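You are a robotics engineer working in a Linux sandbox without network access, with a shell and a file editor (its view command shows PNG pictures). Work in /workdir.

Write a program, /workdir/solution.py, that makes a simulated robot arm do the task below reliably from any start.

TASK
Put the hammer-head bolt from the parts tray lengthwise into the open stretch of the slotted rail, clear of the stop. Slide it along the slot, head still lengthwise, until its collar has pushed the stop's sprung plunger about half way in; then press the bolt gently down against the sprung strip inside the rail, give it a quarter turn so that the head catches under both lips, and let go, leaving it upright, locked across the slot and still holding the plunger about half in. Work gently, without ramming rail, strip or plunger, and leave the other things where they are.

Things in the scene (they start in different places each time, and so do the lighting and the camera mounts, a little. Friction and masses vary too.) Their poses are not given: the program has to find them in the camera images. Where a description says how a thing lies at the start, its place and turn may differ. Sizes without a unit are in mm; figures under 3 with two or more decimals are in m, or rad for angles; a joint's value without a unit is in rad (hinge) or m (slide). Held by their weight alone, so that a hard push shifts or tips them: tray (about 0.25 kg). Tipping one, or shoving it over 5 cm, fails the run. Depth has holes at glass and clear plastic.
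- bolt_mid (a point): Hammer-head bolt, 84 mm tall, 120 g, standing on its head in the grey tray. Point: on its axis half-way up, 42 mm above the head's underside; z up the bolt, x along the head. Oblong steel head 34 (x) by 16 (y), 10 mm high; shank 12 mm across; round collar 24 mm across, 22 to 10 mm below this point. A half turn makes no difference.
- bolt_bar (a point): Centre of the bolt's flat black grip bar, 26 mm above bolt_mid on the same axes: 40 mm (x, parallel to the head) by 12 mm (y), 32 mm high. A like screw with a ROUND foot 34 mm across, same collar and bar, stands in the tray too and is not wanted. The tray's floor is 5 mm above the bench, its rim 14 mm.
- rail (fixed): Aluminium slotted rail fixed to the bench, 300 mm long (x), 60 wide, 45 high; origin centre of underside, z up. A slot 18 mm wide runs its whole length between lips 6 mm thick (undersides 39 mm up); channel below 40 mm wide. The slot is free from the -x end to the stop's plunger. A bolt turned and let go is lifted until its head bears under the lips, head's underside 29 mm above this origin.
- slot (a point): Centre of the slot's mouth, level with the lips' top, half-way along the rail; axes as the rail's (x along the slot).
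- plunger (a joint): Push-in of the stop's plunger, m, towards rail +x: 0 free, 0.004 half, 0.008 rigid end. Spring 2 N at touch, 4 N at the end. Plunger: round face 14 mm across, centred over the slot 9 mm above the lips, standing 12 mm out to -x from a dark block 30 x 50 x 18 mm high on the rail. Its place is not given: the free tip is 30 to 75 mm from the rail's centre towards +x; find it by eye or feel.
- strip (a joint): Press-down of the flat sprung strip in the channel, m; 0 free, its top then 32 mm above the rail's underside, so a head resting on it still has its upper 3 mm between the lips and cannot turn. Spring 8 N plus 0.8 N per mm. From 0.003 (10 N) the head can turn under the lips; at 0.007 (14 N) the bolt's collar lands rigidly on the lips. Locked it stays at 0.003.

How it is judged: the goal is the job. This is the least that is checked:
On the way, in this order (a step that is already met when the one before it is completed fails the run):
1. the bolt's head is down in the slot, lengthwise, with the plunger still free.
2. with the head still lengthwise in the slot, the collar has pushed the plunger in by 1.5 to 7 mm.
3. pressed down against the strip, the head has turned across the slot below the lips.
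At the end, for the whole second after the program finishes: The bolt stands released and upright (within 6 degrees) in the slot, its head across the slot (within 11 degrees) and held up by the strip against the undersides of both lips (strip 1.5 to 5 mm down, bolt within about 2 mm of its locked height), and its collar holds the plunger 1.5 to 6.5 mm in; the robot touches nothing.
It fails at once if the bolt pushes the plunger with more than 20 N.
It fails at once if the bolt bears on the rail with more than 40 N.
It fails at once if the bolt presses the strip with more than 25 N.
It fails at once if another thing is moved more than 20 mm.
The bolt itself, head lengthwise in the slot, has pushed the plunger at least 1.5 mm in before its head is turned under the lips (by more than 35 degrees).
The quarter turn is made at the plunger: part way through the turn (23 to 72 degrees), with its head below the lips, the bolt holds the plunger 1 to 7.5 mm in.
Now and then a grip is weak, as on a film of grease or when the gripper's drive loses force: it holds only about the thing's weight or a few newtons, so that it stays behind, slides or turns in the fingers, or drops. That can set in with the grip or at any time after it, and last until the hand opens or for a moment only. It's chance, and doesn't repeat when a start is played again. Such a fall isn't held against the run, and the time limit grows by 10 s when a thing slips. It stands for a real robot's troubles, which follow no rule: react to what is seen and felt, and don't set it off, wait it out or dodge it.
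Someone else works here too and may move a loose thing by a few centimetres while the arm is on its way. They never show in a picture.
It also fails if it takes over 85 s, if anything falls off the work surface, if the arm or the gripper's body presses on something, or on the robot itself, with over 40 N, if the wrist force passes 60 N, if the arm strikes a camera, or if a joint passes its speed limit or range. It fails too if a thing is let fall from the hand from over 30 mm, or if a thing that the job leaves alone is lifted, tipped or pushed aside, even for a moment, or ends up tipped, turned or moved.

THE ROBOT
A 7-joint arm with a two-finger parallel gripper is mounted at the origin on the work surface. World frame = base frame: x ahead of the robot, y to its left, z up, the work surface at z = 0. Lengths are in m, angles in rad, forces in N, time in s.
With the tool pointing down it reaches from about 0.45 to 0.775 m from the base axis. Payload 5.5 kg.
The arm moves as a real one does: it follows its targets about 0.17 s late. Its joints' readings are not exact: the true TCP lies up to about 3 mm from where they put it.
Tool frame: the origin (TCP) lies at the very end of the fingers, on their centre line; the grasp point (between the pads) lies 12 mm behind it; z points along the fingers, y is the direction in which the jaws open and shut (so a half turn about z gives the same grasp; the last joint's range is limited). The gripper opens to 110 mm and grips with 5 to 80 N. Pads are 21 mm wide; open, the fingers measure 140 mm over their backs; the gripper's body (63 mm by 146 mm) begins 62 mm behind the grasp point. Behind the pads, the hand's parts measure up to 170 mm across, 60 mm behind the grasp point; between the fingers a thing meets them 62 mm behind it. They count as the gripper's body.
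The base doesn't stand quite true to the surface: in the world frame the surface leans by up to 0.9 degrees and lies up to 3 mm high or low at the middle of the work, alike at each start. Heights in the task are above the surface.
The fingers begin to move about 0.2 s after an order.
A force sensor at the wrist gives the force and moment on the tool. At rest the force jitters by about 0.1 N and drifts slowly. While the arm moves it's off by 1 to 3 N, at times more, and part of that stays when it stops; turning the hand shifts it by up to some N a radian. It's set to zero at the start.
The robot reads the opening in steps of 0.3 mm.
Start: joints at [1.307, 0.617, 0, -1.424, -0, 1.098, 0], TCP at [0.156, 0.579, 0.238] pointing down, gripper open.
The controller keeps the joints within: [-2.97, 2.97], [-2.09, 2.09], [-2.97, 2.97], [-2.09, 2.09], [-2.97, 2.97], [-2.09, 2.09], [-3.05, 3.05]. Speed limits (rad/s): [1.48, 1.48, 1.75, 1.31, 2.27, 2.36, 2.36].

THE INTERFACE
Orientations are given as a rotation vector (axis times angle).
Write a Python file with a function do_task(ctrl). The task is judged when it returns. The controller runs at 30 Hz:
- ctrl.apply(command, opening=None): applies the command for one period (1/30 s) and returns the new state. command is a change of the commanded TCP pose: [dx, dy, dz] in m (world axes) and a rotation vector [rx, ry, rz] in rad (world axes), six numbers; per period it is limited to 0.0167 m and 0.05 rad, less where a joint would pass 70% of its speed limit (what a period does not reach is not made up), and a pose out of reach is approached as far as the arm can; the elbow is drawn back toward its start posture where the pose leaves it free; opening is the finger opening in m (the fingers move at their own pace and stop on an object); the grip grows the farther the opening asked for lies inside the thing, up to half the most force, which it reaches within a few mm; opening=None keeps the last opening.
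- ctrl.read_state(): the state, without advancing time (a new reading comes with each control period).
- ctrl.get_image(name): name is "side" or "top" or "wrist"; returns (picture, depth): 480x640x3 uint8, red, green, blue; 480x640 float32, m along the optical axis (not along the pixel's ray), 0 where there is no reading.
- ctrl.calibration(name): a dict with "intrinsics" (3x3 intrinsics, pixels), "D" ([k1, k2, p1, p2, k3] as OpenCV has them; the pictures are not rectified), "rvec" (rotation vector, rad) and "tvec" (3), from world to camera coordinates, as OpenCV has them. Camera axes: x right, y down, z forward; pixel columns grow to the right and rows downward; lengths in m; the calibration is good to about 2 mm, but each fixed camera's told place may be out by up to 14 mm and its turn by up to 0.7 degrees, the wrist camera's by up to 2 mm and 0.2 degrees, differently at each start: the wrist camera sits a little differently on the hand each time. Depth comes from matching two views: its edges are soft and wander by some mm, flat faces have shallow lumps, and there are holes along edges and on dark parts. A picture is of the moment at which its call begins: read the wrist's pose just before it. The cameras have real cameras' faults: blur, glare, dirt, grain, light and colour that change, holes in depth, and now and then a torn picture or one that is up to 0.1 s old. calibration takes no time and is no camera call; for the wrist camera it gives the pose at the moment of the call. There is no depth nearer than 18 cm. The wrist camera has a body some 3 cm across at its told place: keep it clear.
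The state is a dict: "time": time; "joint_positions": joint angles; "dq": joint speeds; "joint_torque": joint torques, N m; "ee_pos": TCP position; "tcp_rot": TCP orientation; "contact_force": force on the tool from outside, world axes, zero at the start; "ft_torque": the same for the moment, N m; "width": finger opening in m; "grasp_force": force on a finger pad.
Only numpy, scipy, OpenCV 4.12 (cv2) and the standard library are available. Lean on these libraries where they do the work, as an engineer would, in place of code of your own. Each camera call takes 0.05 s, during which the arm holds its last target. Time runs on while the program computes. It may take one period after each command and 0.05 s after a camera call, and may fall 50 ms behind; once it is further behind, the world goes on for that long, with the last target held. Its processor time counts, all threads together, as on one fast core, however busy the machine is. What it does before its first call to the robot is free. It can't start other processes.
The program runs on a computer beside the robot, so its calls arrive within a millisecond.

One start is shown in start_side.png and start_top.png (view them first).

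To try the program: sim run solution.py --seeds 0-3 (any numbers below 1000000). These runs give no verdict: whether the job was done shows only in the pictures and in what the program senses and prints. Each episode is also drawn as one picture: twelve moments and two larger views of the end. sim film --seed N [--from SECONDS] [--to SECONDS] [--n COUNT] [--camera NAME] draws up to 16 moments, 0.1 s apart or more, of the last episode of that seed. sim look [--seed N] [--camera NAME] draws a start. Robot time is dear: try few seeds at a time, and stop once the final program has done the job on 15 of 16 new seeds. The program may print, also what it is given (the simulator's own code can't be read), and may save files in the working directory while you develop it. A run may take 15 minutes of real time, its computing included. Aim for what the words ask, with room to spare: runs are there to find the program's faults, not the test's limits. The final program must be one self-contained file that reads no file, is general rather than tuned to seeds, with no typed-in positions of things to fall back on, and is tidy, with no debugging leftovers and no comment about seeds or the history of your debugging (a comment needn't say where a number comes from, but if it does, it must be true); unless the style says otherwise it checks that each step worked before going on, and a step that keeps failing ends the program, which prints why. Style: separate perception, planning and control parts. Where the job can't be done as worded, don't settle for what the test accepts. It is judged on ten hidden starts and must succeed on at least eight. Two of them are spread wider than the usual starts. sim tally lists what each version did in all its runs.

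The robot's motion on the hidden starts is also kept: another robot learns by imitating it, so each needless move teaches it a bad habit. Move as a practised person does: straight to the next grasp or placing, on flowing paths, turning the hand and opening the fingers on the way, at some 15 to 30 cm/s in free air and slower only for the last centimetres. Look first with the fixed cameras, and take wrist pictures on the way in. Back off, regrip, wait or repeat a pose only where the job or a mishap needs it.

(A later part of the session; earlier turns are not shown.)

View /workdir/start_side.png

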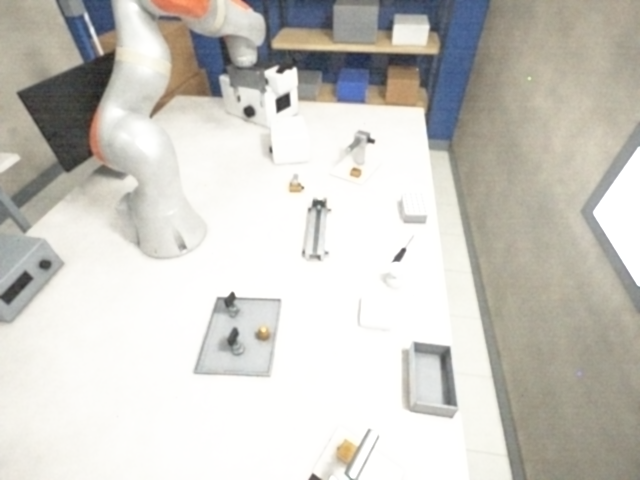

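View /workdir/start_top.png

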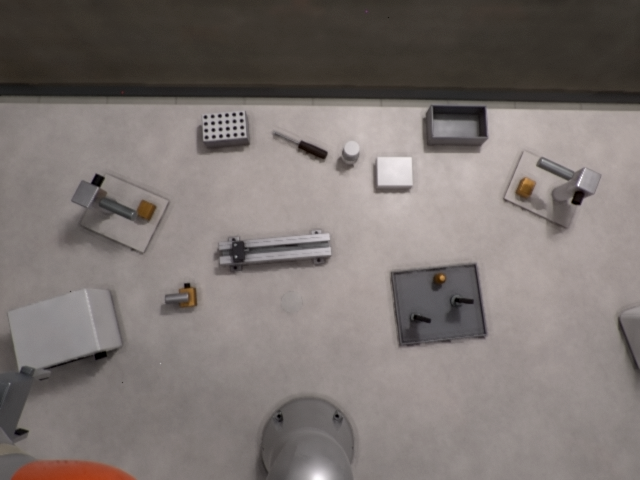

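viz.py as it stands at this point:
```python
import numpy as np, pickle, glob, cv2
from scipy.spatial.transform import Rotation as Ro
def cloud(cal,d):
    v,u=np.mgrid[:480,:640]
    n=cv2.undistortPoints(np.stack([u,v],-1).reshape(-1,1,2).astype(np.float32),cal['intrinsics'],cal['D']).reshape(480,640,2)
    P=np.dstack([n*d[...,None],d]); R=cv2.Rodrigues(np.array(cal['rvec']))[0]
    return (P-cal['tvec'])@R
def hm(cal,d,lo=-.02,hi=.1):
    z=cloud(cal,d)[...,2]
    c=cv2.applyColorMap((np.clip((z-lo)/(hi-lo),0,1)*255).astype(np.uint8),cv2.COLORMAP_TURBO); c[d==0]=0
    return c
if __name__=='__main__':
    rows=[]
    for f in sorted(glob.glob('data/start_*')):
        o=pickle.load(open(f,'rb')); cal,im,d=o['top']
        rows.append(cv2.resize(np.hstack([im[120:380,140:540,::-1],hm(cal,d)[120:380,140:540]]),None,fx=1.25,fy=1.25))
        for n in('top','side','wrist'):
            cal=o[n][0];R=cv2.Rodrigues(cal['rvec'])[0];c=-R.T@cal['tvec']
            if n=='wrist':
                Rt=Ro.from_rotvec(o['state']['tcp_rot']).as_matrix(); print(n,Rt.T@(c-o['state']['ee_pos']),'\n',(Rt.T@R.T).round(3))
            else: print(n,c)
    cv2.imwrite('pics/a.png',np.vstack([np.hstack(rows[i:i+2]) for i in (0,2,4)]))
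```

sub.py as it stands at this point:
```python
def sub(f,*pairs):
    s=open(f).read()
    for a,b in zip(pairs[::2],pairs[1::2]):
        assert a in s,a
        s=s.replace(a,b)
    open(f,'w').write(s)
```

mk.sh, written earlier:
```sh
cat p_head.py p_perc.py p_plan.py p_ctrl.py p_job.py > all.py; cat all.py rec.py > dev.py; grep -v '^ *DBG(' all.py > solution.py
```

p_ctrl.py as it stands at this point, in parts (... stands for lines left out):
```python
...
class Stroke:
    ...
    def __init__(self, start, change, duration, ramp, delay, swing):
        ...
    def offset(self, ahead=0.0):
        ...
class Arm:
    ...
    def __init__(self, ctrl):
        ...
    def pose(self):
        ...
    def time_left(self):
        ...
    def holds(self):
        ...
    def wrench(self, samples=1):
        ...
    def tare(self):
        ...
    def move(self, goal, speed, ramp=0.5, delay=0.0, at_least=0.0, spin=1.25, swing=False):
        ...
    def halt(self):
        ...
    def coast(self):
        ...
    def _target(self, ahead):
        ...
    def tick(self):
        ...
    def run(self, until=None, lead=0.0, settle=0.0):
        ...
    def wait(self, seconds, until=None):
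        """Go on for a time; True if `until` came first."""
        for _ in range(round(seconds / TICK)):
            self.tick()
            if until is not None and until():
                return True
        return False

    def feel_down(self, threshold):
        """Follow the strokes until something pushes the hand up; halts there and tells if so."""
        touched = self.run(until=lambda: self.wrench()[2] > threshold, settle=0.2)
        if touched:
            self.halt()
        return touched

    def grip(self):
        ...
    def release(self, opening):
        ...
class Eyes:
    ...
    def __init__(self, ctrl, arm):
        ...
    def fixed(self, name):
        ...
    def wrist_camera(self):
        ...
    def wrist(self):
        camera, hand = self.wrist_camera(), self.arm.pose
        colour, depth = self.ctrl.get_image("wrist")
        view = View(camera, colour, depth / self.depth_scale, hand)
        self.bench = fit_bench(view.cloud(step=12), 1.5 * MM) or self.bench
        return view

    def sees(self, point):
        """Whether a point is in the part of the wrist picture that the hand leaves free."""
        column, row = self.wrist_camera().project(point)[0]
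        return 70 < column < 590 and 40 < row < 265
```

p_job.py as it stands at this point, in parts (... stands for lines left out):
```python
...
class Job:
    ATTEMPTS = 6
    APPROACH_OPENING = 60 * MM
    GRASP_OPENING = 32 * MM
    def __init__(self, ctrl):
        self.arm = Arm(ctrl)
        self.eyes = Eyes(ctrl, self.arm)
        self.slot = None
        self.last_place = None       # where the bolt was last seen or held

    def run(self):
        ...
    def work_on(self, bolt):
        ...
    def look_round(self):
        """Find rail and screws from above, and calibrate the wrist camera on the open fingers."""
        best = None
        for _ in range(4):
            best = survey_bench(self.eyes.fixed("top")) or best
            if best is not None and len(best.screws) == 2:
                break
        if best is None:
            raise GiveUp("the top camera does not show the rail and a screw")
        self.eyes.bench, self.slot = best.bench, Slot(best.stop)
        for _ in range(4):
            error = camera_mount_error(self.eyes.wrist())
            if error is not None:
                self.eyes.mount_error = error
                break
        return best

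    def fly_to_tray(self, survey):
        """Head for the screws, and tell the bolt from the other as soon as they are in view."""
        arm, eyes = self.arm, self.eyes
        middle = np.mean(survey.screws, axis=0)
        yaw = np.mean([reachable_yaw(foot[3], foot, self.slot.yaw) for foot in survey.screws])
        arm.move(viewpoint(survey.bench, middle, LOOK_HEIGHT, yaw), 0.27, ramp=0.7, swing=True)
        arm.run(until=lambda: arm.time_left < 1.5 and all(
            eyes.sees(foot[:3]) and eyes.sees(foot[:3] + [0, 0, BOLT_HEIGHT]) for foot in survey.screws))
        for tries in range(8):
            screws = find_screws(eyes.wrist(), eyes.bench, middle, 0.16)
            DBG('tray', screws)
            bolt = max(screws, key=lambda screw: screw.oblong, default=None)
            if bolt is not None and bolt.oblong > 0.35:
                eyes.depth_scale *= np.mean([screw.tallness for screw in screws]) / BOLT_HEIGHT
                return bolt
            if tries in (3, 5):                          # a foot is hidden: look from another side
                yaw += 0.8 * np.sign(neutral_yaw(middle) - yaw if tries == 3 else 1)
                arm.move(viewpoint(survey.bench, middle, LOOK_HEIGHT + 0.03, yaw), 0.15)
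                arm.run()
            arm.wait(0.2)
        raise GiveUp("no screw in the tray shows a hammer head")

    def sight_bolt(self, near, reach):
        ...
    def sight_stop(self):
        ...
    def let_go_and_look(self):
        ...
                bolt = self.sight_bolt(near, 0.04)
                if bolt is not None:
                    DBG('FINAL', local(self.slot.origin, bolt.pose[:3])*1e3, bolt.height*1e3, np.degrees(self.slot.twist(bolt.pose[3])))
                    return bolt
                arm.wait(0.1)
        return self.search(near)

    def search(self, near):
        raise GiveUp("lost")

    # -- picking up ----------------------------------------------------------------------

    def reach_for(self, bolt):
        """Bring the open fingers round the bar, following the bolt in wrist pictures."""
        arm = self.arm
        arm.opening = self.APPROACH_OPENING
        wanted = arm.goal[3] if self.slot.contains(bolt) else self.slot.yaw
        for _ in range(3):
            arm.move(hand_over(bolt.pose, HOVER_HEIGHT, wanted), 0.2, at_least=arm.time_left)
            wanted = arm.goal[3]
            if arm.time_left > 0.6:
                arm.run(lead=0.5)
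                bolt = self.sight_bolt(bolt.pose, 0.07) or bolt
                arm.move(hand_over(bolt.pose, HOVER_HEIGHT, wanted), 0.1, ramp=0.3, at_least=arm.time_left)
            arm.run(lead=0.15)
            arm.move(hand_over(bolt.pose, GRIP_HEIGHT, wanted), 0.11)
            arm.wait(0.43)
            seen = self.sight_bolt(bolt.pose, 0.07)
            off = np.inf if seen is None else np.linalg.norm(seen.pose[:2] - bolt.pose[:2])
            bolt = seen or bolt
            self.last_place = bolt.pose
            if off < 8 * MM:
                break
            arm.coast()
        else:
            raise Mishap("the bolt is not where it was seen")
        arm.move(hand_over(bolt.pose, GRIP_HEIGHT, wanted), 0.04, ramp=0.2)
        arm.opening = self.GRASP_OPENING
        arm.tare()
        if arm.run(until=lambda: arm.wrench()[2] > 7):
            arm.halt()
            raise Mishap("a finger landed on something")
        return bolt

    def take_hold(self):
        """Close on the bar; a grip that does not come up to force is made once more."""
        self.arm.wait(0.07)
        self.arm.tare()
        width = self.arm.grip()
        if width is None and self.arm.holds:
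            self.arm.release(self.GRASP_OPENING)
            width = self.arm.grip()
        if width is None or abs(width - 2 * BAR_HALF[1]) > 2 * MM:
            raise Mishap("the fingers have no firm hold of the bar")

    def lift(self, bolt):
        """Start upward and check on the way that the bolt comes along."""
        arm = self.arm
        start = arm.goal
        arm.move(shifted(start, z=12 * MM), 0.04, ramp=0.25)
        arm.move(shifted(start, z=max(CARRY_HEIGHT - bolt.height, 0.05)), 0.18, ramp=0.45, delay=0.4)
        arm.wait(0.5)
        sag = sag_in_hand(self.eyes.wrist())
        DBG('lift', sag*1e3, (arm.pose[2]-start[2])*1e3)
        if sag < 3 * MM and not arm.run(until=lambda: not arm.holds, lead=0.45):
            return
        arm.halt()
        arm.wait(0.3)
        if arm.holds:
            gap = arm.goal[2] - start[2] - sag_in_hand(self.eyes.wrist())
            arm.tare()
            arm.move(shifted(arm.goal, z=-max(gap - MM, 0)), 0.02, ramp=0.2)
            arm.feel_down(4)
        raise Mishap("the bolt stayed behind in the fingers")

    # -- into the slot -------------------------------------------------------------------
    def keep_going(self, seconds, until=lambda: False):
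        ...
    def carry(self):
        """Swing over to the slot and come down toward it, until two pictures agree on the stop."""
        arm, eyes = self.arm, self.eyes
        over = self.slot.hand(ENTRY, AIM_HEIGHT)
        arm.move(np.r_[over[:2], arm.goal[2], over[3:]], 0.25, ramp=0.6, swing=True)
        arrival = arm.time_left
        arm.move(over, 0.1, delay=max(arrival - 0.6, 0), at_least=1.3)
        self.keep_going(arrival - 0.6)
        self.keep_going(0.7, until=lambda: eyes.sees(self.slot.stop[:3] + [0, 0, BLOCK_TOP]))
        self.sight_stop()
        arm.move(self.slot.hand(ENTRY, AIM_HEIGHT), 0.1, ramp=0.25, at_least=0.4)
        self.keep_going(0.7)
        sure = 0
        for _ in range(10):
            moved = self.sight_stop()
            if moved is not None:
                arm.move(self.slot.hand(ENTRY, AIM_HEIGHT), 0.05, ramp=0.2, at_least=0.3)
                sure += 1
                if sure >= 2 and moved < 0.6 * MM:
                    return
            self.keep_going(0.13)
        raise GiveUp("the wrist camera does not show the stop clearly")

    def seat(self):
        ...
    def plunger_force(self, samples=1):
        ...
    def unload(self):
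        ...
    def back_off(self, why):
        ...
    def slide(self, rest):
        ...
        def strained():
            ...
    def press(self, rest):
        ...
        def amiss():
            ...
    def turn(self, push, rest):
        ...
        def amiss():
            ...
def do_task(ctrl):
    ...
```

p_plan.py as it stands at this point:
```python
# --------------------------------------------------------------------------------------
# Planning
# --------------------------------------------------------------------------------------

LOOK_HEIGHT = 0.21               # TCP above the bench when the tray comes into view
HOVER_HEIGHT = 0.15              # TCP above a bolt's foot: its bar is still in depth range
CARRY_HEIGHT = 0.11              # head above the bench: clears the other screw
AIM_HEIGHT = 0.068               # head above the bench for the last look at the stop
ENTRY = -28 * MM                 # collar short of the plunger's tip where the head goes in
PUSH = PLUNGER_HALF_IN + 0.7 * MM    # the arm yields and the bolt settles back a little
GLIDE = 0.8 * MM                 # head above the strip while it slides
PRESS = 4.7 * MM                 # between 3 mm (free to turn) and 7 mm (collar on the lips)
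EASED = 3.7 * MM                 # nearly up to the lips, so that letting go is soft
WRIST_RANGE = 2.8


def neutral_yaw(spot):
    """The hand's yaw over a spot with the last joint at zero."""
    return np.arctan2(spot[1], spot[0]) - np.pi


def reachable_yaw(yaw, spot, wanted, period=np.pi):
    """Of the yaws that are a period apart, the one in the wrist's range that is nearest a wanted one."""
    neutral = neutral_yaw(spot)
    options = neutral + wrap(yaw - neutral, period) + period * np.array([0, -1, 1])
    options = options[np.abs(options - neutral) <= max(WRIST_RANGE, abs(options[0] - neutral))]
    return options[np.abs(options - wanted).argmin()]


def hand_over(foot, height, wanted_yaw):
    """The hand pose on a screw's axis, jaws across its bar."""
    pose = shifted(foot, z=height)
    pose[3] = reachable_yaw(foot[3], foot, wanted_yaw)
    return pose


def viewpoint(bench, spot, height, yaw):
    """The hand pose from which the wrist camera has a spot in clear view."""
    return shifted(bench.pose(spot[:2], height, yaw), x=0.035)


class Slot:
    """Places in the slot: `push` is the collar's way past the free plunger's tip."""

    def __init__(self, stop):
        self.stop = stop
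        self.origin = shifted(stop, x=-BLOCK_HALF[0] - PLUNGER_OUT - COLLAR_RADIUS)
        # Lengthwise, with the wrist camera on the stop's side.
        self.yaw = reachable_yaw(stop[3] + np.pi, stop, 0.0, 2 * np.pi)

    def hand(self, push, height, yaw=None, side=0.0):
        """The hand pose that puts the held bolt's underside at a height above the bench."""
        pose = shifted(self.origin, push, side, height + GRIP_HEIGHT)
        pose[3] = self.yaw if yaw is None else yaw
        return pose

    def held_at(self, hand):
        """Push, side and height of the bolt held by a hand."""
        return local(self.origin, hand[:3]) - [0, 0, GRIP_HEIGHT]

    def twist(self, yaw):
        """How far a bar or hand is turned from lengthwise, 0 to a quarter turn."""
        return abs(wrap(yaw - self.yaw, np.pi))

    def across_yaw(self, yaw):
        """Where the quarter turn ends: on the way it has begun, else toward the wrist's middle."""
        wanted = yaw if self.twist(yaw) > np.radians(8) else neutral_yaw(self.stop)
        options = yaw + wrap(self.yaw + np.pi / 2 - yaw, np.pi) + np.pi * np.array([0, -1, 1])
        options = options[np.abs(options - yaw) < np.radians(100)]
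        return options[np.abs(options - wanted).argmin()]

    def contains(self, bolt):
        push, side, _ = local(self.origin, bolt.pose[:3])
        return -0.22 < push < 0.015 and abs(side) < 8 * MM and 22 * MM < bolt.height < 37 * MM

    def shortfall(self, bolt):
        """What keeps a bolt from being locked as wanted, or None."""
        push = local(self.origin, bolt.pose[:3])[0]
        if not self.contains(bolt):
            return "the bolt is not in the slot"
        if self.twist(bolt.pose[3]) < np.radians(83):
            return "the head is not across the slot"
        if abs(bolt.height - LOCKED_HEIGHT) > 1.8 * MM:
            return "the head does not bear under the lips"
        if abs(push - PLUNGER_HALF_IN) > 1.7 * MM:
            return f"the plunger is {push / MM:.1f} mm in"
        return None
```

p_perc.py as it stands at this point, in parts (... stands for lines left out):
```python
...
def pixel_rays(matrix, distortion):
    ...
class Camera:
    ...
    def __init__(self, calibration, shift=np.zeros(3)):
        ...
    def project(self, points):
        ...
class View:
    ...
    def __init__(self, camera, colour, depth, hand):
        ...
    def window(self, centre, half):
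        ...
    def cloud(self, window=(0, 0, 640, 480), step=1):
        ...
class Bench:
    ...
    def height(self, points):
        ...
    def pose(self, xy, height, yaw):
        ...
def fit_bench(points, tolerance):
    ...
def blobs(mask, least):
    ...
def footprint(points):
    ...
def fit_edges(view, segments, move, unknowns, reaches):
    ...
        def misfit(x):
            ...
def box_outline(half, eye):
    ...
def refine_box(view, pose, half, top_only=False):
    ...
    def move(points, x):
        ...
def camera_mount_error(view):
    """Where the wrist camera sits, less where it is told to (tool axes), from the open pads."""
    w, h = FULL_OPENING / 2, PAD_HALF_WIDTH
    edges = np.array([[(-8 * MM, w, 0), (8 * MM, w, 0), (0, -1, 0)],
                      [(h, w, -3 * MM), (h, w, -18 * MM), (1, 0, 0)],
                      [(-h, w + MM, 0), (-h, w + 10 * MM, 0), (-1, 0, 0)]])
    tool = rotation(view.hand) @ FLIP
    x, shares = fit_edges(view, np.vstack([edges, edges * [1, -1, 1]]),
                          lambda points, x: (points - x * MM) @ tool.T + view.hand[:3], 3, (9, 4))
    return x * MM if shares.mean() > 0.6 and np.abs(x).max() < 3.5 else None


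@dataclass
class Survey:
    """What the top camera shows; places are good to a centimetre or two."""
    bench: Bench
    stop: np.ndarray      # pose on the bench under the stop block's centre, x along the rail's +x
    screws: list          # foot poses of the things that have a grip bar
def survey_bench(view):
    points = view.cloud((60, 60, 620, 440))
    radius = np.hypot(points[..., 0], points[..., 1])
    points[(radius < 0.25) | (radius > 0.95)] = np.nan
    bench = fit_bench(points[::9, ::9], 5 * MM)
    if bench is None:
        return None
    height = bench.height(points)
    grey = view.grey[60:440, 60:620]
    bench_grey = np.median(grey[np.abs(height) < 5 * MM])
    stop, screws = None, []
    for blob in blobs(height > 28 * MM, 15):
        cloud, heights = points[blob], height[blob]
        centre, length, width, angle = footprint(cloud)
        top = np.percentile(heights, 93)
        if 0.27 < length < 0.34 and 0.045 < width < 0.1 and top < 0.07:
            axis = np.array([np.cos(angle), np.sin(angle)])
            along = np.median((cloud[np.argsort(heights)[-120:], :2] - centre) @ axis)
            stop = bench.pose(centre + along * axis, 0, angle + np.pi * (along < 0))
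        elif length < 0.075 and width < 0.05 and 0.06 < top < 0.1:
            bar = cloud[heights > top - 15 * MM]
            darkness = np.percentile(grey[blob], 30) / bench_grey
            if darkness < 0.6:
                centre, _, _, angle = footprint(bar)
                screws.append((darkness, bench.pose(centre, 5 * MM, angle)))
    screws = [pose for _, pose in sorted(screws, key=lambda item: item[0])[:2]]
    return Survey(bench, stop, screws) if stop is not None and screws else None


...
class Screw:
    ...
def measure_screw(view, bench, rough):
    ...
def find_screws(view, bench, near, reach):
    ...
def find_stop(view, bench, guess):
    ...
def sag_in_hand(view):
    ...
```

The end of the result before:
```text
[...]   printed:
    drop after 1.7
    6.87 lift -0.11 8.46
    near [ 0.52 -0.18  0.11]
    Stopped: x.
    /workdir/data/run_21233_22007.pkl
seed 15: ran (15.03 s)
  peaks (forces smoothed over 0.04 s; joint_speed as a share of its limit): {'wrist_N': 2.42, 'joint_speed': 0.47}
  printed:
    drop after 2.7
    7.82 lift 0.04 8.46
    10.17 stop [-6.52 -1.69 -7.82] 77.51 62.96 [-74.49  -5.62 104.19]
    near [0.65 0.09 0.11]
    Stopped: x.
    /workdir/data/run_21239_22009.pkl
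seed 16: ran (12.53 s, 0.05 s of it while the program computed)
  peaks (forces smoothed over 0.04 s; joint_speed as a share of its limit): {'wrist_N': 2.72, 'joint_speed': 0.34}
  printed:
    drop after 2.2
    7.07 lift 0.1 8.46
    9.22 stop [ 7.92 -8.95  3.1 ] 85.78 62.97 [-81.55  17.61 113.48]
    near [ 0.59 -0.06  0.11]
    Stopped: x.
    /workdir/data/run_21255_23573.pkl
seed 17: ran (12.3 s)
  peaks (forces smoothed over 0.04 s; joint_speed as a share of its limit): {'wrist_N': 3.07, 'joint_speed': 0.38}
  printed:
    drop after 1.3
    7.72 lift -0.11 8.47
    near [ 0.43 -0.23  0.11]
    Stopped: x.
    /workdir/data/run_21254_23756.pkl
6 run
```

```bash
cd /workdir; cat > v7.py <<'E'
from viz import *
import sys
T=[]
for f in sys.argv[1:]:
    V=pickle.load(open(f,'rb'))['views']; n,s,c,im,d=[v for v in V if v[0]=='wrist'][-1]
    T.append(np.vstack([im[:340,:,::-1],hm(c,d,-.01,.07)[:340]]))
while len(T)%3: T.append(T[0]*0)
cv2.imwrite('pics/a.png',np.vstack([np.hstack(T[i:i+3]) for i in range(0,len(T),3)]))
E
python3 v7.py data/run_2123[3569]* data/run_2125[45]*; ls data/run_2123[3569]* data/run_2125[45]*
```

View /workdir/pics/a.png

```text
data/run_21233_22007.pkl
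data/run_21235_22003.pkl
data/run_21236_22005.pkl
data/run_21239_22009.pkl
data/run_21254_23756.pkl
data/run_21255_23573.pkl
```

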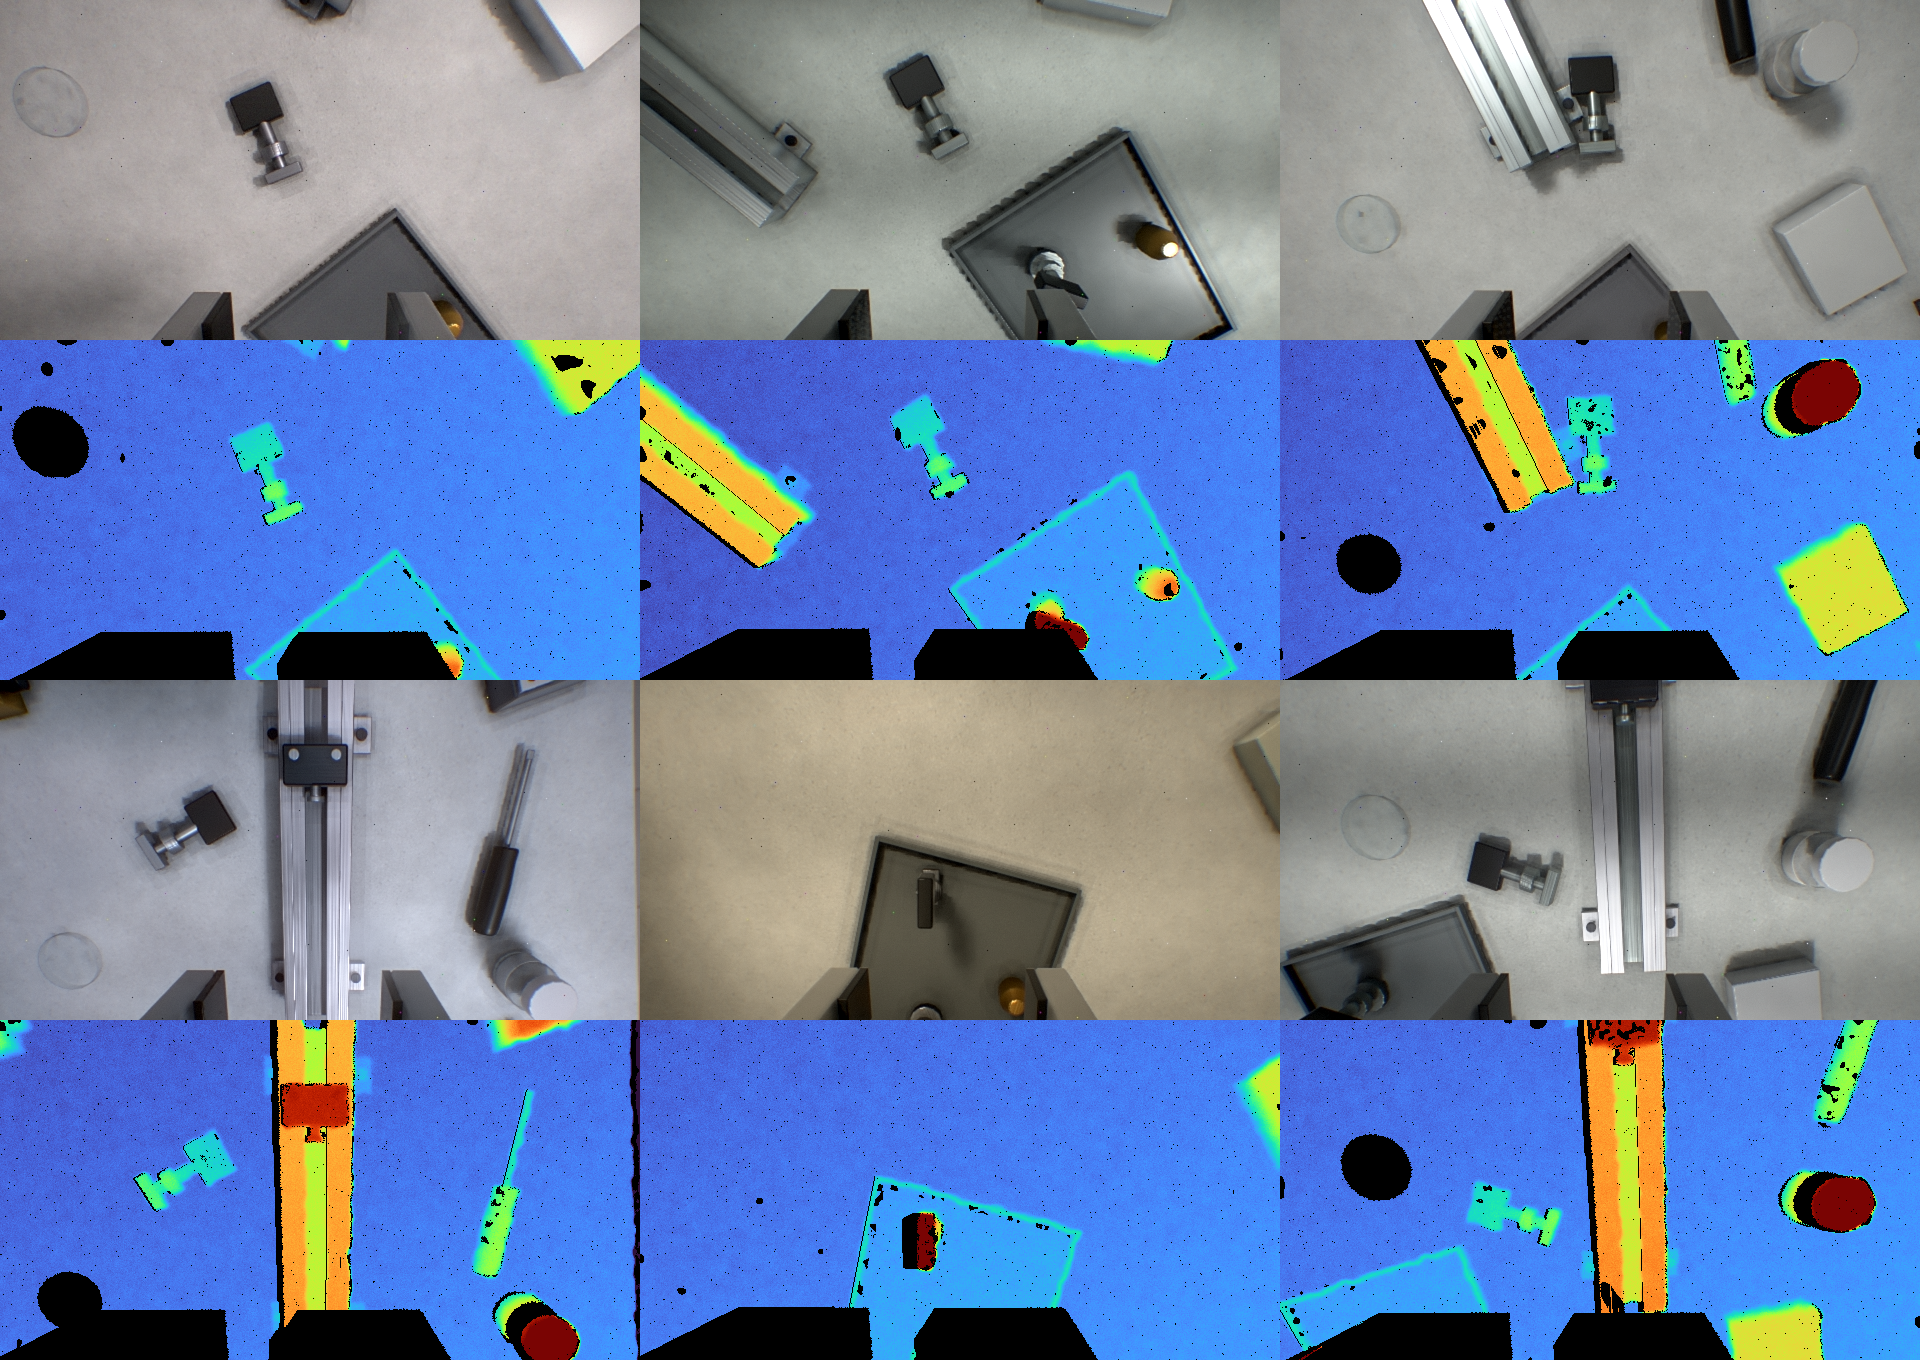

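```bash
cd /workdir; cat >> p_perc.py <<'E'
def bolt_distance(points):
    """Signed distance to the bolt's surface of points given in its own frame."""
    def solid(*excess):
        excess = np.array(excess)
        return np.linalg.norm(np.maximum(excess, 0), axis=0) + np.minimum(excess.max(0), 0)

    x, y, z = points.T / MM
    radius = np.hypot(x, y)
    head = solid(abs(x) - 17, abs(y) - 8, abs(z - 5) - 5)
    shank = solid(radius - 6, abs(z - 31) - 26)
    collar = solid(radius - 12, abs(z - 26) - 6)
    bar = solid(abs(x) - 20, abs(y) - 6, abs(z - 68) - 16)
    return np.min([head, shank, collar, bar], axis=0) * MM


def lying_guesses(points, heights, near):
    """Where and which way the bolt's outline best matches the low things: (score, xy, yaw), best first."""
    cell, size, half = 2 * MM, 200, 28
    corner = near[:2] - cell * size / 2
    edges = [corner[i] + cell * np.arange(size + 1) for i in (0, 1)]
    seen = np.histogram2d(*points[:, :2].T, edges)[0]
    low = np.histogram2d(*points[:, :2].T, edges, weights=(heights > 9 * MM) & (heights < 40 * MM))[0]
    share = np.where(seen > 0, low / np.maximum(seen, 1), 0.4).astype(np.float32)
    u, v = np.mgrid[-half:half + 1, -half:half + 1].reshape(2, -1) * cell
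    guesses = []
    for yaw in np.radians(np.arange(0, 360, 7.5)):
        along, across = u * np.cos(yaw) + v * np.sin(yaw), v * np.cos(yaw) - u * np.sin(yaw)
        distance = bolt_distance(np.c_[across, 0 * u, along + BOLT_HEIGHT / 2])
        inside, ring = distance < 0, (distance > 2 * MM) & (distance < 8 * MM)
        template = (inside / inside.sum() - ring / ring.sum()).reshape(2 * half + 1, -1).astype(np.float32)
        _, score, _, (j, i) = cv2.minMaxLoc(cv2.matchTemplate(share, template, cv2.TM_CCORR))
        guesses.append((score, corner + cell * (np.array([i, j]) + half + 0.5), yaw))
    return sorted(guesses, key=lambda guess: -guess[0])


def find_lying_bolt(points, bench, near):
    """Frame and origin of the bolt lying on its broad side among the points, or None."""
    heights = bench.height(points)
    raised = points[heights > 8 * MM]
    for score, xy, yaw in lying_guesses(points, heights, near)[:5]:
        if score < 0.5:
            break
        dip = 0.11                                       # it rests on its collar and its bar's end
        axis = np.array([np.cos(yaw) * np.cos(dip), np.sin(yaw) * np.cos(dip), -np.sin(dip)])
        across = np.array([-np.sin(yaw), np.cos(yaw), 0])
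        frame = np.column_stack([across, np.cross(axis, across), axis])
        middle = bench.pose(xy, 12 * MM, 0)[:3]
        nearby = raised[np.linalg.norm(raised - middle, axis=1) < 0.06]

        def placed(x):
            turned = Rotation.from_rotvec(x[3:] * 0.03).as_matrix() @ frame
            return turned, middle + x[:3] * MM - turned[:, 2] * BOLT_HEIGHT / 2

        def distances(x, cloud):
            turned, origin = placed(x)
            return bolt_distance((cloud - origin) @ turned) / MM

        x = np.zeros(6)
        for reach in (7, 3):
            cloud = nearby[distances(x, nearby) < reach]
            if len(cloud) < 150:
                break
            x = least_squares(distances, x, args=(cloud,), loss="soft_l1", f_scale=0.7, max_nfev=25).x
        else:
            frame, origin = placed(x)
            fits = np.abs(distances(x, cloud)) < 1.5
            along = (cloud[fits] - origin) @ frame[:, 2]
            if fits.mean() > 0.75 and np.mean(along < HEAD_HEIGHT) > 0.06 and np.mean(along > 0.052) > 0.25:
                return frame, origin
    return None


E
cat >> p_plan.py <<'E'
def joints_allow(path):
    """Whether the arm, elbow up, can follow straight legs between hand poses within its ranges."""
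    shoulder, upper, fore, hand = 0.36, 0.42, 0.40, 0.284
    for pose in np.vstack([np.linspace(start, end, 10) for start, end in zip(path, path[1:])]):
        tool = rotation(pose) @ FLIP
        wrist = pose[:3] - hand * tool[:, 2] - [0, 0, shoulder]
        bend = np.arccos(np.clip((wrist @ wrist - upper ** 2 - fore ** 2) / (2 * upper * fore), -1, 1))
        pitch = np.arctan2(np.hypot(*wrist[:2]), wrist[2]) + np.arctan2(upper * np.sin(bend), fore + upper * np.cos(bend))
        forearm = Rotation.from_euler("ZY", [np.arctan2(wrist[1], wrist[0]), pitch]).as_matrix()
        q5, q6, q7 = Rotation.from_matrix(forearm.T @ tool).as_euler("ZYZ")
        if not (0.35 < bend < 2.02 and 0.45 < q6 < 1.98 and abs(q5) < 2.0 and abs(q7) < WRIST_RANGE + 0.05):
            return False
    return True


def hand_is_clear(pose, opening, obstacles):
    """Whether fingers, hand, camera and wrist miss the obstacle points at a pose and on the way in."""
    x, y, z = local(pose, obstacles).T
    fingers = (abs(x) < 0.0115) & (abs(abs(y) - opening / 2 - 0.007) < 0.01) & (z > 0)
    body = (abs(x) < 0.038) & (abs(y) < 0.09) & (z > 0.065)
    camera = (abs(x + 0.055) < 0.035) & (abs(y) < 0.05) & (z > 0.11)
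    wrist = (np.hypot(x, y) < 0.085) & (z > 0.17)
    return np.sum(fingers | body | camera | wrist) < 8


def clear_spots(bench, obstacles, near):
    """Foot poses of flat, fully seen places where the bolt can be stood, nearest first."""
    spots = []
    heights = bench.height(obstacles)
    for offset in sorted(product(np.arange(-4, 5) * 0.03, repeat=2), key=np.linalg.norm):
        xy = near[:2] + offset
        gaps = obstacles[:, :2] - xy
        around = np.linalg.norm(gaps, axis=1) < 0.04
        if around.sum() < 300 or not 0.45 < np.linalg.norm(xy) < 0.72:
            continue
        filled = np.histogram2d(*gaps[around].T, 4, [[-0.024, 0.024]] * 2)[0] > 0
        low, floor, high = np.percentile(heights[around], [1, 50, 99.5])
        if filled.all() and high - low < 4.5 * MM and floor < 8 * MM:
            spots.append(bench.pose(xy, floor, 0))
    return spots


@dataclass
class Righting:
    """Hand poses that stand a lying bolt on its head."""
    above_pick: np.ndarray
    pick: np.ndarray
    raised: np.ndarray
    above_stand: np.ndarray
    stand: np.ndarray
    withdrawn: np.ndarray
    hover: np.ndarray
    foot: np.ndarray      # of the bolt once it stands

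    OPENING = 52 * MM


def plan_righting(frame, origin, points, bench, hand):
    """Take the bar by its narrow sides with the hand leaning one way; stand it up leaning the other."""
    def pose_of(matrix, position, near_yaw):
        yaw, b, a = Rotation.from_matrix(matrix).as_euler("zyx")
        return np.r_[position, near_yaw + wrap(yaw - near_yaw), b, a]

    def aloft(pose):
        return np.r_[pose[:2], 0.17, pose[3:]]

    obstacles = points[bolt_distance((points - origin) @ frame) > 4 * MM]
    spots = clear_spots(bench, obstacles, origin + frame[:, 2] * BOLT_HEIGHT / 2)[:12]
    options = []
    for lean, side in product(np.radians([55, 45, 65, 75]), (1, -1)):
        up = np.array([0, np.sin(lean), np.cos(lean)])
        grasp = np.column_stack([np.cross([side, 0, 0], up), [side, 0, 0], up])      # in the bolt's frame
        corner_drop = PAD_HALF_WIDTH * abs((frame @ grasp)[2, 0])
        tcp = np.array([0, corner_drop - 4 * MM, BAR_MID - PAD_HALF_WIDTH * np.sin(lean)])
        pick = pose_of(frame @ grasp, origin + frame @ tcp, neutral_yaw(origin))
        above_pick = shifted(pick, z=0.06)
        if not (hand_is_clear(pick, Righting.OPENING, obstacles) and joints_allow([hand, above_pick, pick])):
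            continue
        for spot, yaw in product(spots, np.radians(np.arange(0, 360, 30))):
            foot = shifted(spot, yaw=yaw)
            stand = pose_of(rotation(foot) @ grasp, place(foot, tcp), neutral_yaw(foot))
            effort = np.linalg.norm(pick[3:] - hand[3:]) + np.linalg.norm(stand[3:] - pick[3:])
            options.append((effort + 8 * np.linalg.norm(stand[:2] - pick[:2]) + abs(lean - 0.9), pick, stand, foot))
    for _, pick, stand, foot in sorted(options, key=lambda option: option[0]):
        withdrawn = shifted(stand, z=0.05) + [0, 0, 0.03, 0, 0, 0]
        plan = Righting(shifted(pick, z=0.06), pick, aloft(pick), aloft(stand), stand, withdrawn,
                        hand_over(foot, HOVER_HEIGHT + 0.01, stand[3]), foot)
        if (joints_allow([stand, plan.above_stand, plan.raised, pick]) and joints_allow([stand, withdrawn, plan.hover])
                and hand_is_clear(stand, Righting.OPENING, obstacles)):
            return plan
    return None


E
python3 - <<'E'
from sub import sub
sub('p_ctrl.py','''    def feel_down(''','''    def arrive(self):
        """Finish the strokes, and make up any way that the controller's speed limits cut off."""
        self.run(settle=0.35)
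        goal, pose = self.goal, self.pose
        if np.linalg.norm(goal[:3] - pose[:3]) > 1.5 * MM or np.linalg.norm(goal[3:] - pose[3:]) > 0.015:
            self.sent, self.goal = pose, pose.copy()
            self.move(goal, 0.05, spin=0.4)
            self.run(settle=0.25)

    def feel_down(''')
sub('p_job.py','''    def search(self, near):
        raise GiveUp("lost")
''','''    def search(self, near):
        """Look for the bolt from higher up, and stand it on its head if it has fallen over."""
        arm, eyes = self.arm, self.eyes
        for ahead, aside in ((0, 0), (0, 0), (0.1, 0), (-0.1, 0), (0, 0.12), (0, -0.12)):
            yaw = reachable_yaw(arm.goal[3], near, arm.goal[3])
            pose = shifted(viewpoint(eyes.bench, near, SEARCH_HEIGHT, yaw), ahead, aside)
            arm.move(np.r_[arm.goal[:2], pose[2], arm.goal[3:]], 0.16)
            arm.move(pose, 0.16, delay=max(arm.time_left - 0.7, 0), spin=0.6)
            arm.run(settle=0.3)
            view = eyes.wrist()
            for bolt in find_screws(view, eyes.bench, near, 0.2):
                if bolt.oblong > 0.3 or self.slot.contains(bolt):
                    return bolt
            points = view.cloud(step=2).reshape(-1, 3)
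            points = points[np.isfinite(points[:, 2])]
            lying = find_lying_bolt(points, eyes.bench, near)
            DBG('lying', lying)
            if lying is None:
                continue
            plan = plan_righting(*lying, points, eyes.bench, arm.goal)
            DBG('plan', plan)
            if plan is None:
                raise GiveUp("the bolt has fallen over where the hand cannot stand it up")
            near = self.stand_up(plan)
            bolt = self.sight_bolt(near, 0.04)
            if bolt is not None:
                return bolt
        raise GiveUp("the bolt is not to be seen standing or lying flat near where it was lost")

    def stand_up(self, plan):
        """Carry out a righting plan; returns the place where the bolt should now be."""
        arm = self.arm
        arm.opening = plan.OPENING
        arm.move(plan.above_pick, 0.15, spin=0.6)
        arm.arrive()
        arm.tare()
        arm.move(shifted(plan.pick, z=0.02), 0.06, ramp=0.3)
        arm.move(plan.pick, 0.02, ramp=0.2, delay=arm.time_left - 0.25)
        if arm.run(until=lambda: np.linalg.norm(arm.wrench()[:3]) > 6, settle=0.2):
            arm.halt()
        width = arm.grip()
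        DBG('lying grip', width, arm.wrench(), (arm.pose-plan.pick)*1e3)
        if width is None or abs(width - 2 * BAR_HALF[0]) > 3 * MM:
            arm.release(plan.OPENING)
            arm.move(plan.above_pick, 0.1)
            arm.run()
            return plan.pick
        arm.move(plan.raised, 0.15)
        arm.move(plan.above_stand, 0.15, delay=arm.time_left - 0.5, spin=0.6)
        arm.move(plan.stand + [0, 0, 0.01, 0, 0, 0], 0.1, delay=arm.time_left - 0.4)
        arm.arrive()
        if not arm.holds:
            arm.opening = plan.OPENING
            return plan.foot
        arm.tare()
        arm.move(plan.stand - [0, 0, 0.006, 0, 0, 0], 0.01, ramp=0.2)
        arm.feel_down(3)
        DBG('stood', arm.wrench(), (arm.pose-plan.stand)*1e3, arm.state['joint_positions'])
        arm.release(self.APPROACH_OPENING)
        arm.move(plan.withdrawn, 0.1, ramp=0.4)
        arm.move(plan.hover, 0.12, delay=arm.time_left - 0.25, spin=0.6)
        arm.arrive()
        return plan.foot
''')
sub('p_plan.py',"HOVER_HEIGHT = ","SEARCH_HEIGHT = 0.24             # TCP above the bench when looking for a dropped bolt\nHOVER_HEIGHT = ")
E
sh mk.sh; cat > t7.py <<'E'
from all import *
import pickle,glob,sys,time
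np.set_printoptions(precision=2,suppress=True,linewidth=200)
def hp(s): 
    p=np.r_[s['ee_pos'],Rotation.from_matrix(Rotation.from_rotvec(s['tcp_rot']).as_matrix()@FLIP).as_euler('zyx')]; p[3]=neutral_yaw(p)+wrap(p[3]-neutral_yaw(p)); return p
def show(p): return np.r_[p[:3]*1e3,np.degrees(p[3:])].round(0)
T=[]
for f in sorted(glob.glob('data/run_2123[3569]*')+glob.glob('data/run_2125[45]*')):
    V=[v for v in pickle.load(open(f,'rb'))['views'] if v[0]=='wrist']; n,s,c,im,d=V[-1]
    v=View(Camera(c),im,d,hp(s)); b=fit_bench(v.cloud(step=12),1.5*MM); P=v.cloud(step=2).reshape(-1,3); P=P[np.isfinite(P[:,2])]
    near=shifted(v.hand,x=-.035); t=time.time(); L=find_lying_bolt(P,b,near); print(f,'%.2f'%(time.time()-t),[round(g[0],2) for g in lying_guesses(P,b.height(P),near)[:4]],L and (L[0][2],b.height(L[1])*1e3))
    im=im[...,::-1].copy()
    if L:
        for p in v.camera.project(np.array([[x,y,z] for x,y,z in[(17,8,0),(-17,8,0),(17,8,10),(-17,8,10),(20,6,52),(-20,6,52),(20,6,84),(-20,6,84)]])*MM@L[0].T+L[1]): cv2.circle(im,tuple(p.round().astype(int)),1,(0,0,255),-1)
        t=time.time(); pl=plan_righting(*L,P,b,v.hand); print('  %.2f'%(time.time()-t),pl and (show(v.hand),show(pl.pick),show(pl.stand),show(pl.hover)))
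        # same place, all lying directions: reachability only
        ok=[]
        Pb=P[np.abs(b.height(P))<.002]
        for a in range(0,360,30):
            R=Rotation.from_euler('z',a,degrees=True).as_matrix(); m=L[1]+L[0][:,2]*.042; t=time.time()
            ok.append((int(plan_righting(R@L[0],m+R@(L[1]-m),Pb,b,v.hand) is not None),round(time.time()-t,1)))
        print('  ',ok)
    T.append(cv2.resize(im[20:250,110:370],None,fx=2,fy=2))
cv2.imwrite('pics/a.png',np.vstack([np.hstack(T[:3]),np.hstack(T[3:])]))
E
OMP_NUM_THREADS=1 python3 t7.py
```

View /workdir/pics/a.png

```text
data/run_21233_22007.pkl 0.06 [0.8, 0.77, 0.66, 0.61] (array([-0.02,  0.99, -0.11]), np.float64(14.905873516758774))
  0.33 (array([ 492., -201.,  242., -139.,    0.,   -1.]), array([ 520., -109.,   13., -111.,   16.,  -39.]), array([482., -97.,  61., -90.,  -0.,  54.]), array([ 481.,  -93.,  161., -180.,   -0.,   -1.]))
   [(1, 0.3), (1, 0.3), (0, 0.1), (0, 0.2), (0, 0.2), (0, 0.2), (1, 0.3), (1, 0.3), (1, 0.3), (1, 0.2), (1, 0.2), (1, 0.3)]
data/run_21235_22003.pkl 0.05 [0.83, 0.74, 0.73, 0.56] (array([-0.  ,  0.99, -0.12]), np.float64(15.237209329145454))
  0.30 (array([ 489., -213.,  242., -147.,   -0.,   -1.]), array([ 561., -127.,   12., -114.,   20.,  -37.]), array([ 522., -115.,   59.,  -90.,   -0.,   54.]), array([ 522., -111.,  160., -180.,   -0.,   -1.]))
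   [(1, 0.3), (1, 0.3), (1, 0.2), (0, 0.1), (0, 0.1), (1, 0.2), (1, 0.3), (1, 0.3), (1, 0.2), (1, 0.2), (1, 0.2), (1, 0.3)]
data/run_21236_22005.pkl 0.10 [0.77, 0.76, 0.63, 0.59] None
data/run_21239_22009.pkl 0.05 [0.77, 0.69, 0.66, 0.53] (array([-0.02,  0.99, -0.11]), np.float64(15.085637419349563))
  0.26 (array([ 641.,   55.,  241., -103.,   -0.,   -1.]), array([ 546.,  137.,    9., -163.,   20.,   -7.]), array([ 531.,  103.,   58., -270.,   -0.,  -76.]), array([ 531.,  105.,  161., -180.,   -0.,   -1.]))
   [(1, 0.2), (1, 0.2), (1, 0.3), (1, 0.3), (1, 0.2), (0, 0.1), (0, 0.1), (0, 0.1), (1, 0.3), (1, 0.3), (1, 0.3), (1, 0.3)]
data/run_21254_23756.pkl 0.04 [0.25, 0.22, 0.22, 0.21] None
data/run_21255_23573.pkl 0.05 [0.77, 0.73, 0.67, 0.58] (array([ 0.  ,  0.99, -0.12]), np.float64(14.648909273360859))
  0.16 None
   [(0, 0.1), (0, 0.1), (0, 0.1), (1, 0.3), (1, 0.2), (1, 0.2), (1, 0.2), (1, 0.2), (1, 0.3), (1, 0.3), (1, 0.3), (0, 0.1)]
```

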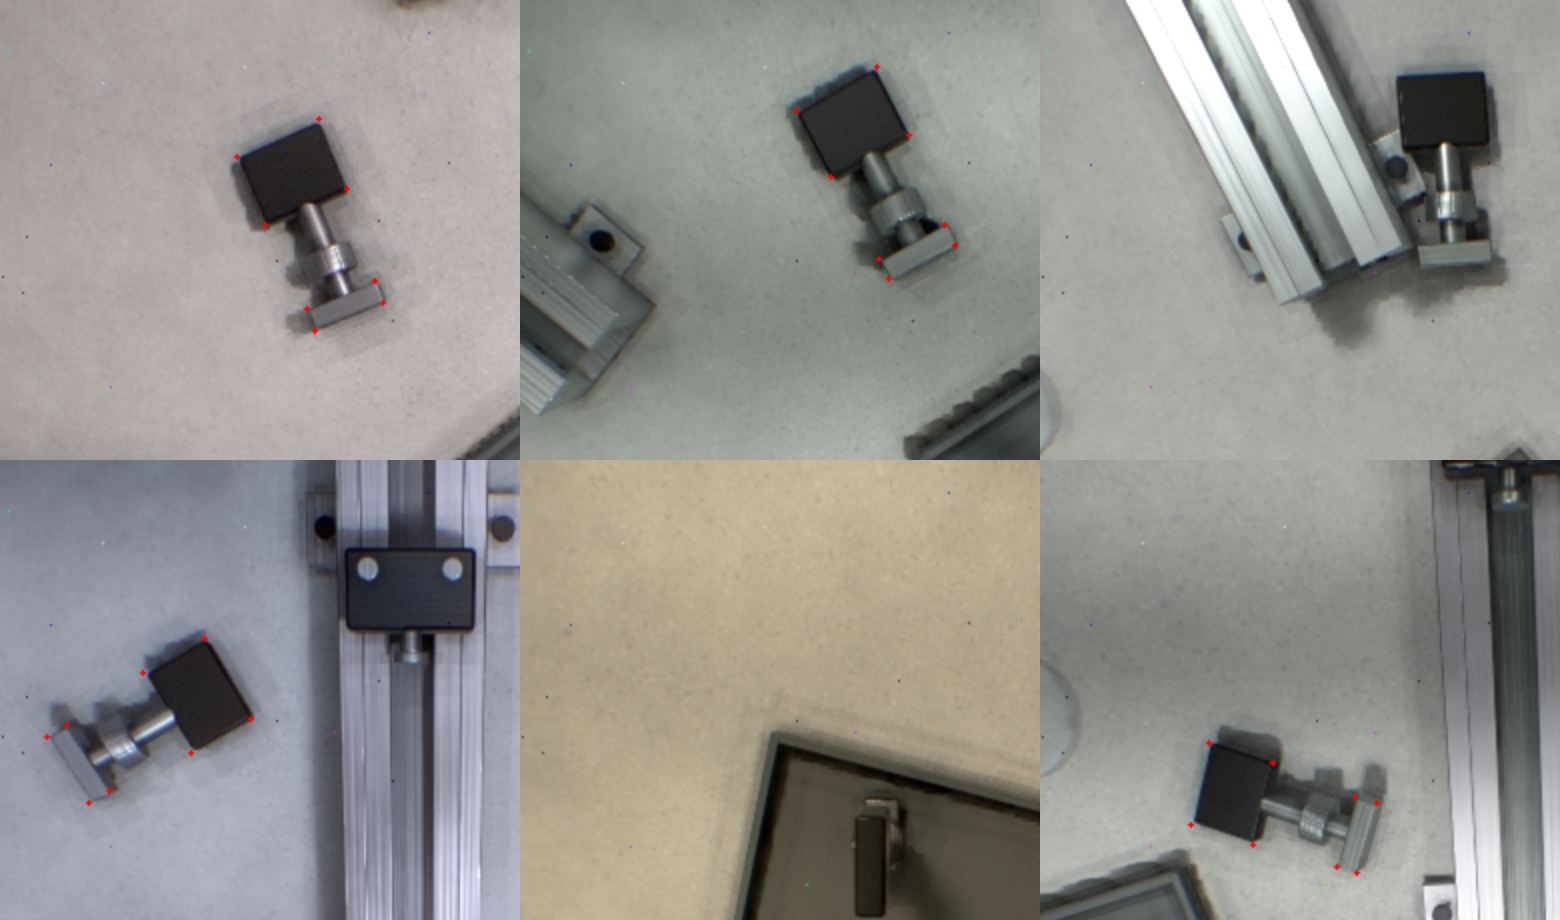

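```bash
cd /workdir; python3 - <<'E'
from sub import sub
sub('p_perc.py',"raised = points[heights > 8 * MM]","raised = points[(heights > 8 * MM) & (heights < 40 * MM)]","for reach in (7, 3):","for reach in (5, 2.5):",'loss="soft_l1", f_scale=0.7, max_nfev=25','loss="cauchy", f_scale=1.0, max_nfev=40',
"    screws: list          # foot","    tall: np.ndarray      # points of the things that a leaning hand could meet\n    screws: list          # foot",
"Survey(bench, stop, screws)","Survey(bench, stop, points[(height > 0.05) & (height < 0.2)], screws)")
p=open('p_plan.py').read()
a=p.index('@dataclass\nclass Righting')
p=p[:a].replace("axis=1) < 0.04","axis=1) < 0.05")+'''@dataclass
class Righting:
    """Hand poses that pick a lying bolt up and put it down better."""
    above_pick: np.ndarray
    pick: np.ndarray
    raised: np.ndarray
    above_put: np.ndarray
    put: np.ndarray
    withdrawn: np.ndarray
    hover: np.ndarray
    spot: np.ndarray      # where the bolt then is

    OPENING = 52 * MM


def plan_righting(frame, origin, points, bench, hand):
    """Take the bar by its narrow sides with the hand leaning one way; stand it up leaning the other.

    Where the arm cannot lean that way, the plan only lays the bolt down again, turned to suit.
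    """
    def pose_of(matrix, position):
        yaw, b, a = Rotation.from_matrix(matrix).as_euler("zyx")
        return np.r_[position, neutral_yaw(position) + wrap(yaw - neutral_yaw(position)), b, a]

    def aloft(pose):
        return np.r_[pose[:2], 0.17, pose[3:]]

    obstacles = points[bolt_distance((points - origin) @ frame) > 4 * MM]
    middle = origin + frame[:, 2] * BOLT_HEIGHT / 2
    spots = clear_spots(bench, obstacles, middle)[:12]
    options = []
    for lean, side in product(np.radians([55, 45, 65, 75, 95]), (1, -1)):
        up = np.array([0, np.sin(lean), np.cos(lean)])
        grasp = np.column_stack([np.cross([side, 0, 0], up), [side, 0, 0], up])      # in the bolt's frame
        tcp = np.array([0, PAD_HALF_WIDTH * abs(up[2]) - 3.5 * MM, BAR_MID - PAD_HALF_WIDTH * np.sin(2 * lean)])
        pick = pose_of(frame @ grasp, origin + frame @ tcp)
        if not (hand_is_clear(pick, Righting.OPENING, obstacles) and joints_allow([hand, shifted(pick, z=0.06), pick])):
            continue
        for spot, yaw in product(spots, np.radians(np.arange(0, 360, 30))):
            spot = shifted(spot, yaw=yaw)
            if lean < np.pi / 2:
                put, cost = pose_of(rotation(spot) @ grasp, place(spot, tcp)), abs(lean - 0.9)
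            elif 0 < rotation(spot)[:2, :2] @ frame[:2, 2] @ spot[:2] < 0.6 * np.linalg.norm(spot[:2]):
                from_middle = pick[:3] - middle + [0, 0, 11 * MM]
                put, cost = pose_of(rotation(spot) @ rotation(pick), place(spot, from_middle)), 20
            else:
                continue
            cost += np.linalg.norm(pick[3:] - hand[3:]) + np.linalg.norm(put[3:] - pick[3:])
            options.append((cost + 8 * np.linalg.norm(put[:2] - pick[:2]), pick, put, spot))
    for _, pick, put, spot in sorted(options, key=lambda option: option[0]):
        plan = Righting(shifted(pick, z=0.06), pick, aloft(pick), aloft(put), put,
                        shifted(put, z=0.05) + [0, 0, 0.03, 0, 0, 0], hand_over(spot, HOVER_HEIGHT + 0.01, put[3]), spot)
        if (joints_allow([put, plan.above_put, plan.raised, pick]) and joints_allow([put, plan.withdrawn, plan.hover])
                and hand_is_clear(put, Righting.OPENING, obstacles)):
            return plan
    return None


'''
open('p_plan.py','w').write(p)
j=open('p_job.py').read()
j=j.replace('plan.above_stand','plan.above_put').replace('plan.stand','plan.put').replace('plan.foot','plan.spot').replace("def stand_up","def set_right").replace("self.stand_up","self.set_right")
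open('p_job.py','w').write(j)
sub('p_job.py',"((0, 0), (0, 0), (0.1, 0)","((0, 0), (0, 0), (0, 0), (0.1, 0)",
"            plan = plan_righting(*lying, points,","            out_of_sight = self.tall[~eyes.sees(self.tall)]\n            plan = plan_righting(*lying, np.vstack([points, out_of_sight]),",
"        self.slot = None\n","        self.slot = None\n        self.tall = None\n",
"self.eyes.bench, self.slot = best.bench, Slot(best.stop)","self.eyes.bench, self.slot, self.tall = best.bench, Slot(best.stop), best.tall",
'''        arm.run(until=lambda: arm.time_left < 1.5 and all(
            eyes.sees(foot[:3]) and eyes.sees(foot[:3] + [0, 0, BOLT_HEIGHT]) for foot in survey.screws))''',
'''        ends = np.array([foot[:3] + [0, 0, z] for foot in survey.screws for z in (0, BOLT_HEIGHT)])
        arm.run(until=lambda: arm.time_left < 1.5 and eyes.sees(ends).all())''',
"[0, 0, BLOCK_TOP]))","[0, 0, BLOCK_TOP]).all())",
"arm.move(plan.put - [0, 0, 0.006, 0, 0, 0]","arm.move(plan.put - [0, 0, 0.008, 0, 0, 0]")
sub('p_ctrl.py','''    def sees(self, point):
        """Whether a point is in the part of the wrist picture that the hand leaves free."""
        column, row = self.wrist_camera().project(point)[0]
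        return 70 < column < 590 and 40 < row < 265''','''    def sees(self, points):
        """Which points are in the part of the wrist picture that the hand leaves free."""
        camera = self.wrist_camera()
        x, y, z = ((np.reshape(points, (-1, 3)) - camera.centre) @ camera.rot.T).T
        return (np.abs(x) < 0.66 * z) & (y > -0.52 * z) & (y < 0.056 * z)''')
sub('t7.py','pl.stand','pl.put',"ok.append((int(plan_righting(R@L[0],m+R@(L[1]-m),Pb,b,v.hand) is not None),round(time.time()-t,1)))","pl=plan_righting(R@L[0],m+R@(L[1]-m),Pb,b,v.hand); ok.append(pl and int(np.degrees(np.arccos(rotation(pl.put)[2,2]))))")
E
sh mk.sh; OMP_NUM_THREADS=1 python3 t7.py
```

```text
data/run_21233_22007.pkl 0.06 [0.8, 0.77, 0.66, 0.61] (array([-0.02,  0.99, -0.11]), np.float64(14.868601145925386))
  0.36 (array([ 492., -201.,  242., -139.,    0.,   -1.]), array([ 519., -110.,   13., -111.,   16.,  -39.]), array([482., -96.,  59., -90.,  -0.,  54.]), array([ 481.,  -93.,  161., -180.,   -0.,   -1.]))
   [54, 54, 2, None, 1, 1, 55, 55, 55, 55, 54, 54]
data/run_21235_22003.pkl 0.09 [0.83, 0.74, 0.73, 0.56] (array([-0.  ,  0.99, -0.12]), np.float64(15.250167456473426))
  0.52 (array([ 489., -213.,  242., -147.,   -0.,   -1.]), array([ 561., -128.,   11., -114.,   20.,  -37.]), array([ 522., -114.,   58.,  -90.,   -0.,   54.]), array([ 522., -111.,  160., -180.,   -0.,   -1.]))
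   [54, 54, 54, 2, 1, 55, 55, 55, 55, 65, 64, 54]
data/run_21236_22005.pkl 0.17 [0.77, 0.76, 0.63, 0.59] None
data/run_21239_22009.pkl 0.09 [0.77, 0.69, 0.66, 0.53] (array([-0.02,  0.99, -0.11]), np.float64(15.093171892506236))
  0.40 (array([ 641.,   55.,  241., -103.,   -0.,   -1.]), array([ 551.,  138.,    8., -163.,   20.,   -7.]), array([501.,  74.,  64., -90.,  -0.,  74.]), array([ 501.,   75.,  161., -180.,   -0.,   -1.]))
   [54, 54, 54, 54, 54, 2, 2, 1, 55, 55, 55, 55]
data/run_21254_23756.pkl 0.06 [0.25, 0.22, 0.22, 0.21] None
data/run_21255_23573.pkl 0.08 [0.77, 0.73, 0.67, 0.58] (array([ 0.  ,  0.99, -0.12]), np.float64(14.615016508506496))
  0.23 None
   [None, None, None, 55, 55, 55, 55, 54, 54, 54, 54, None]
```

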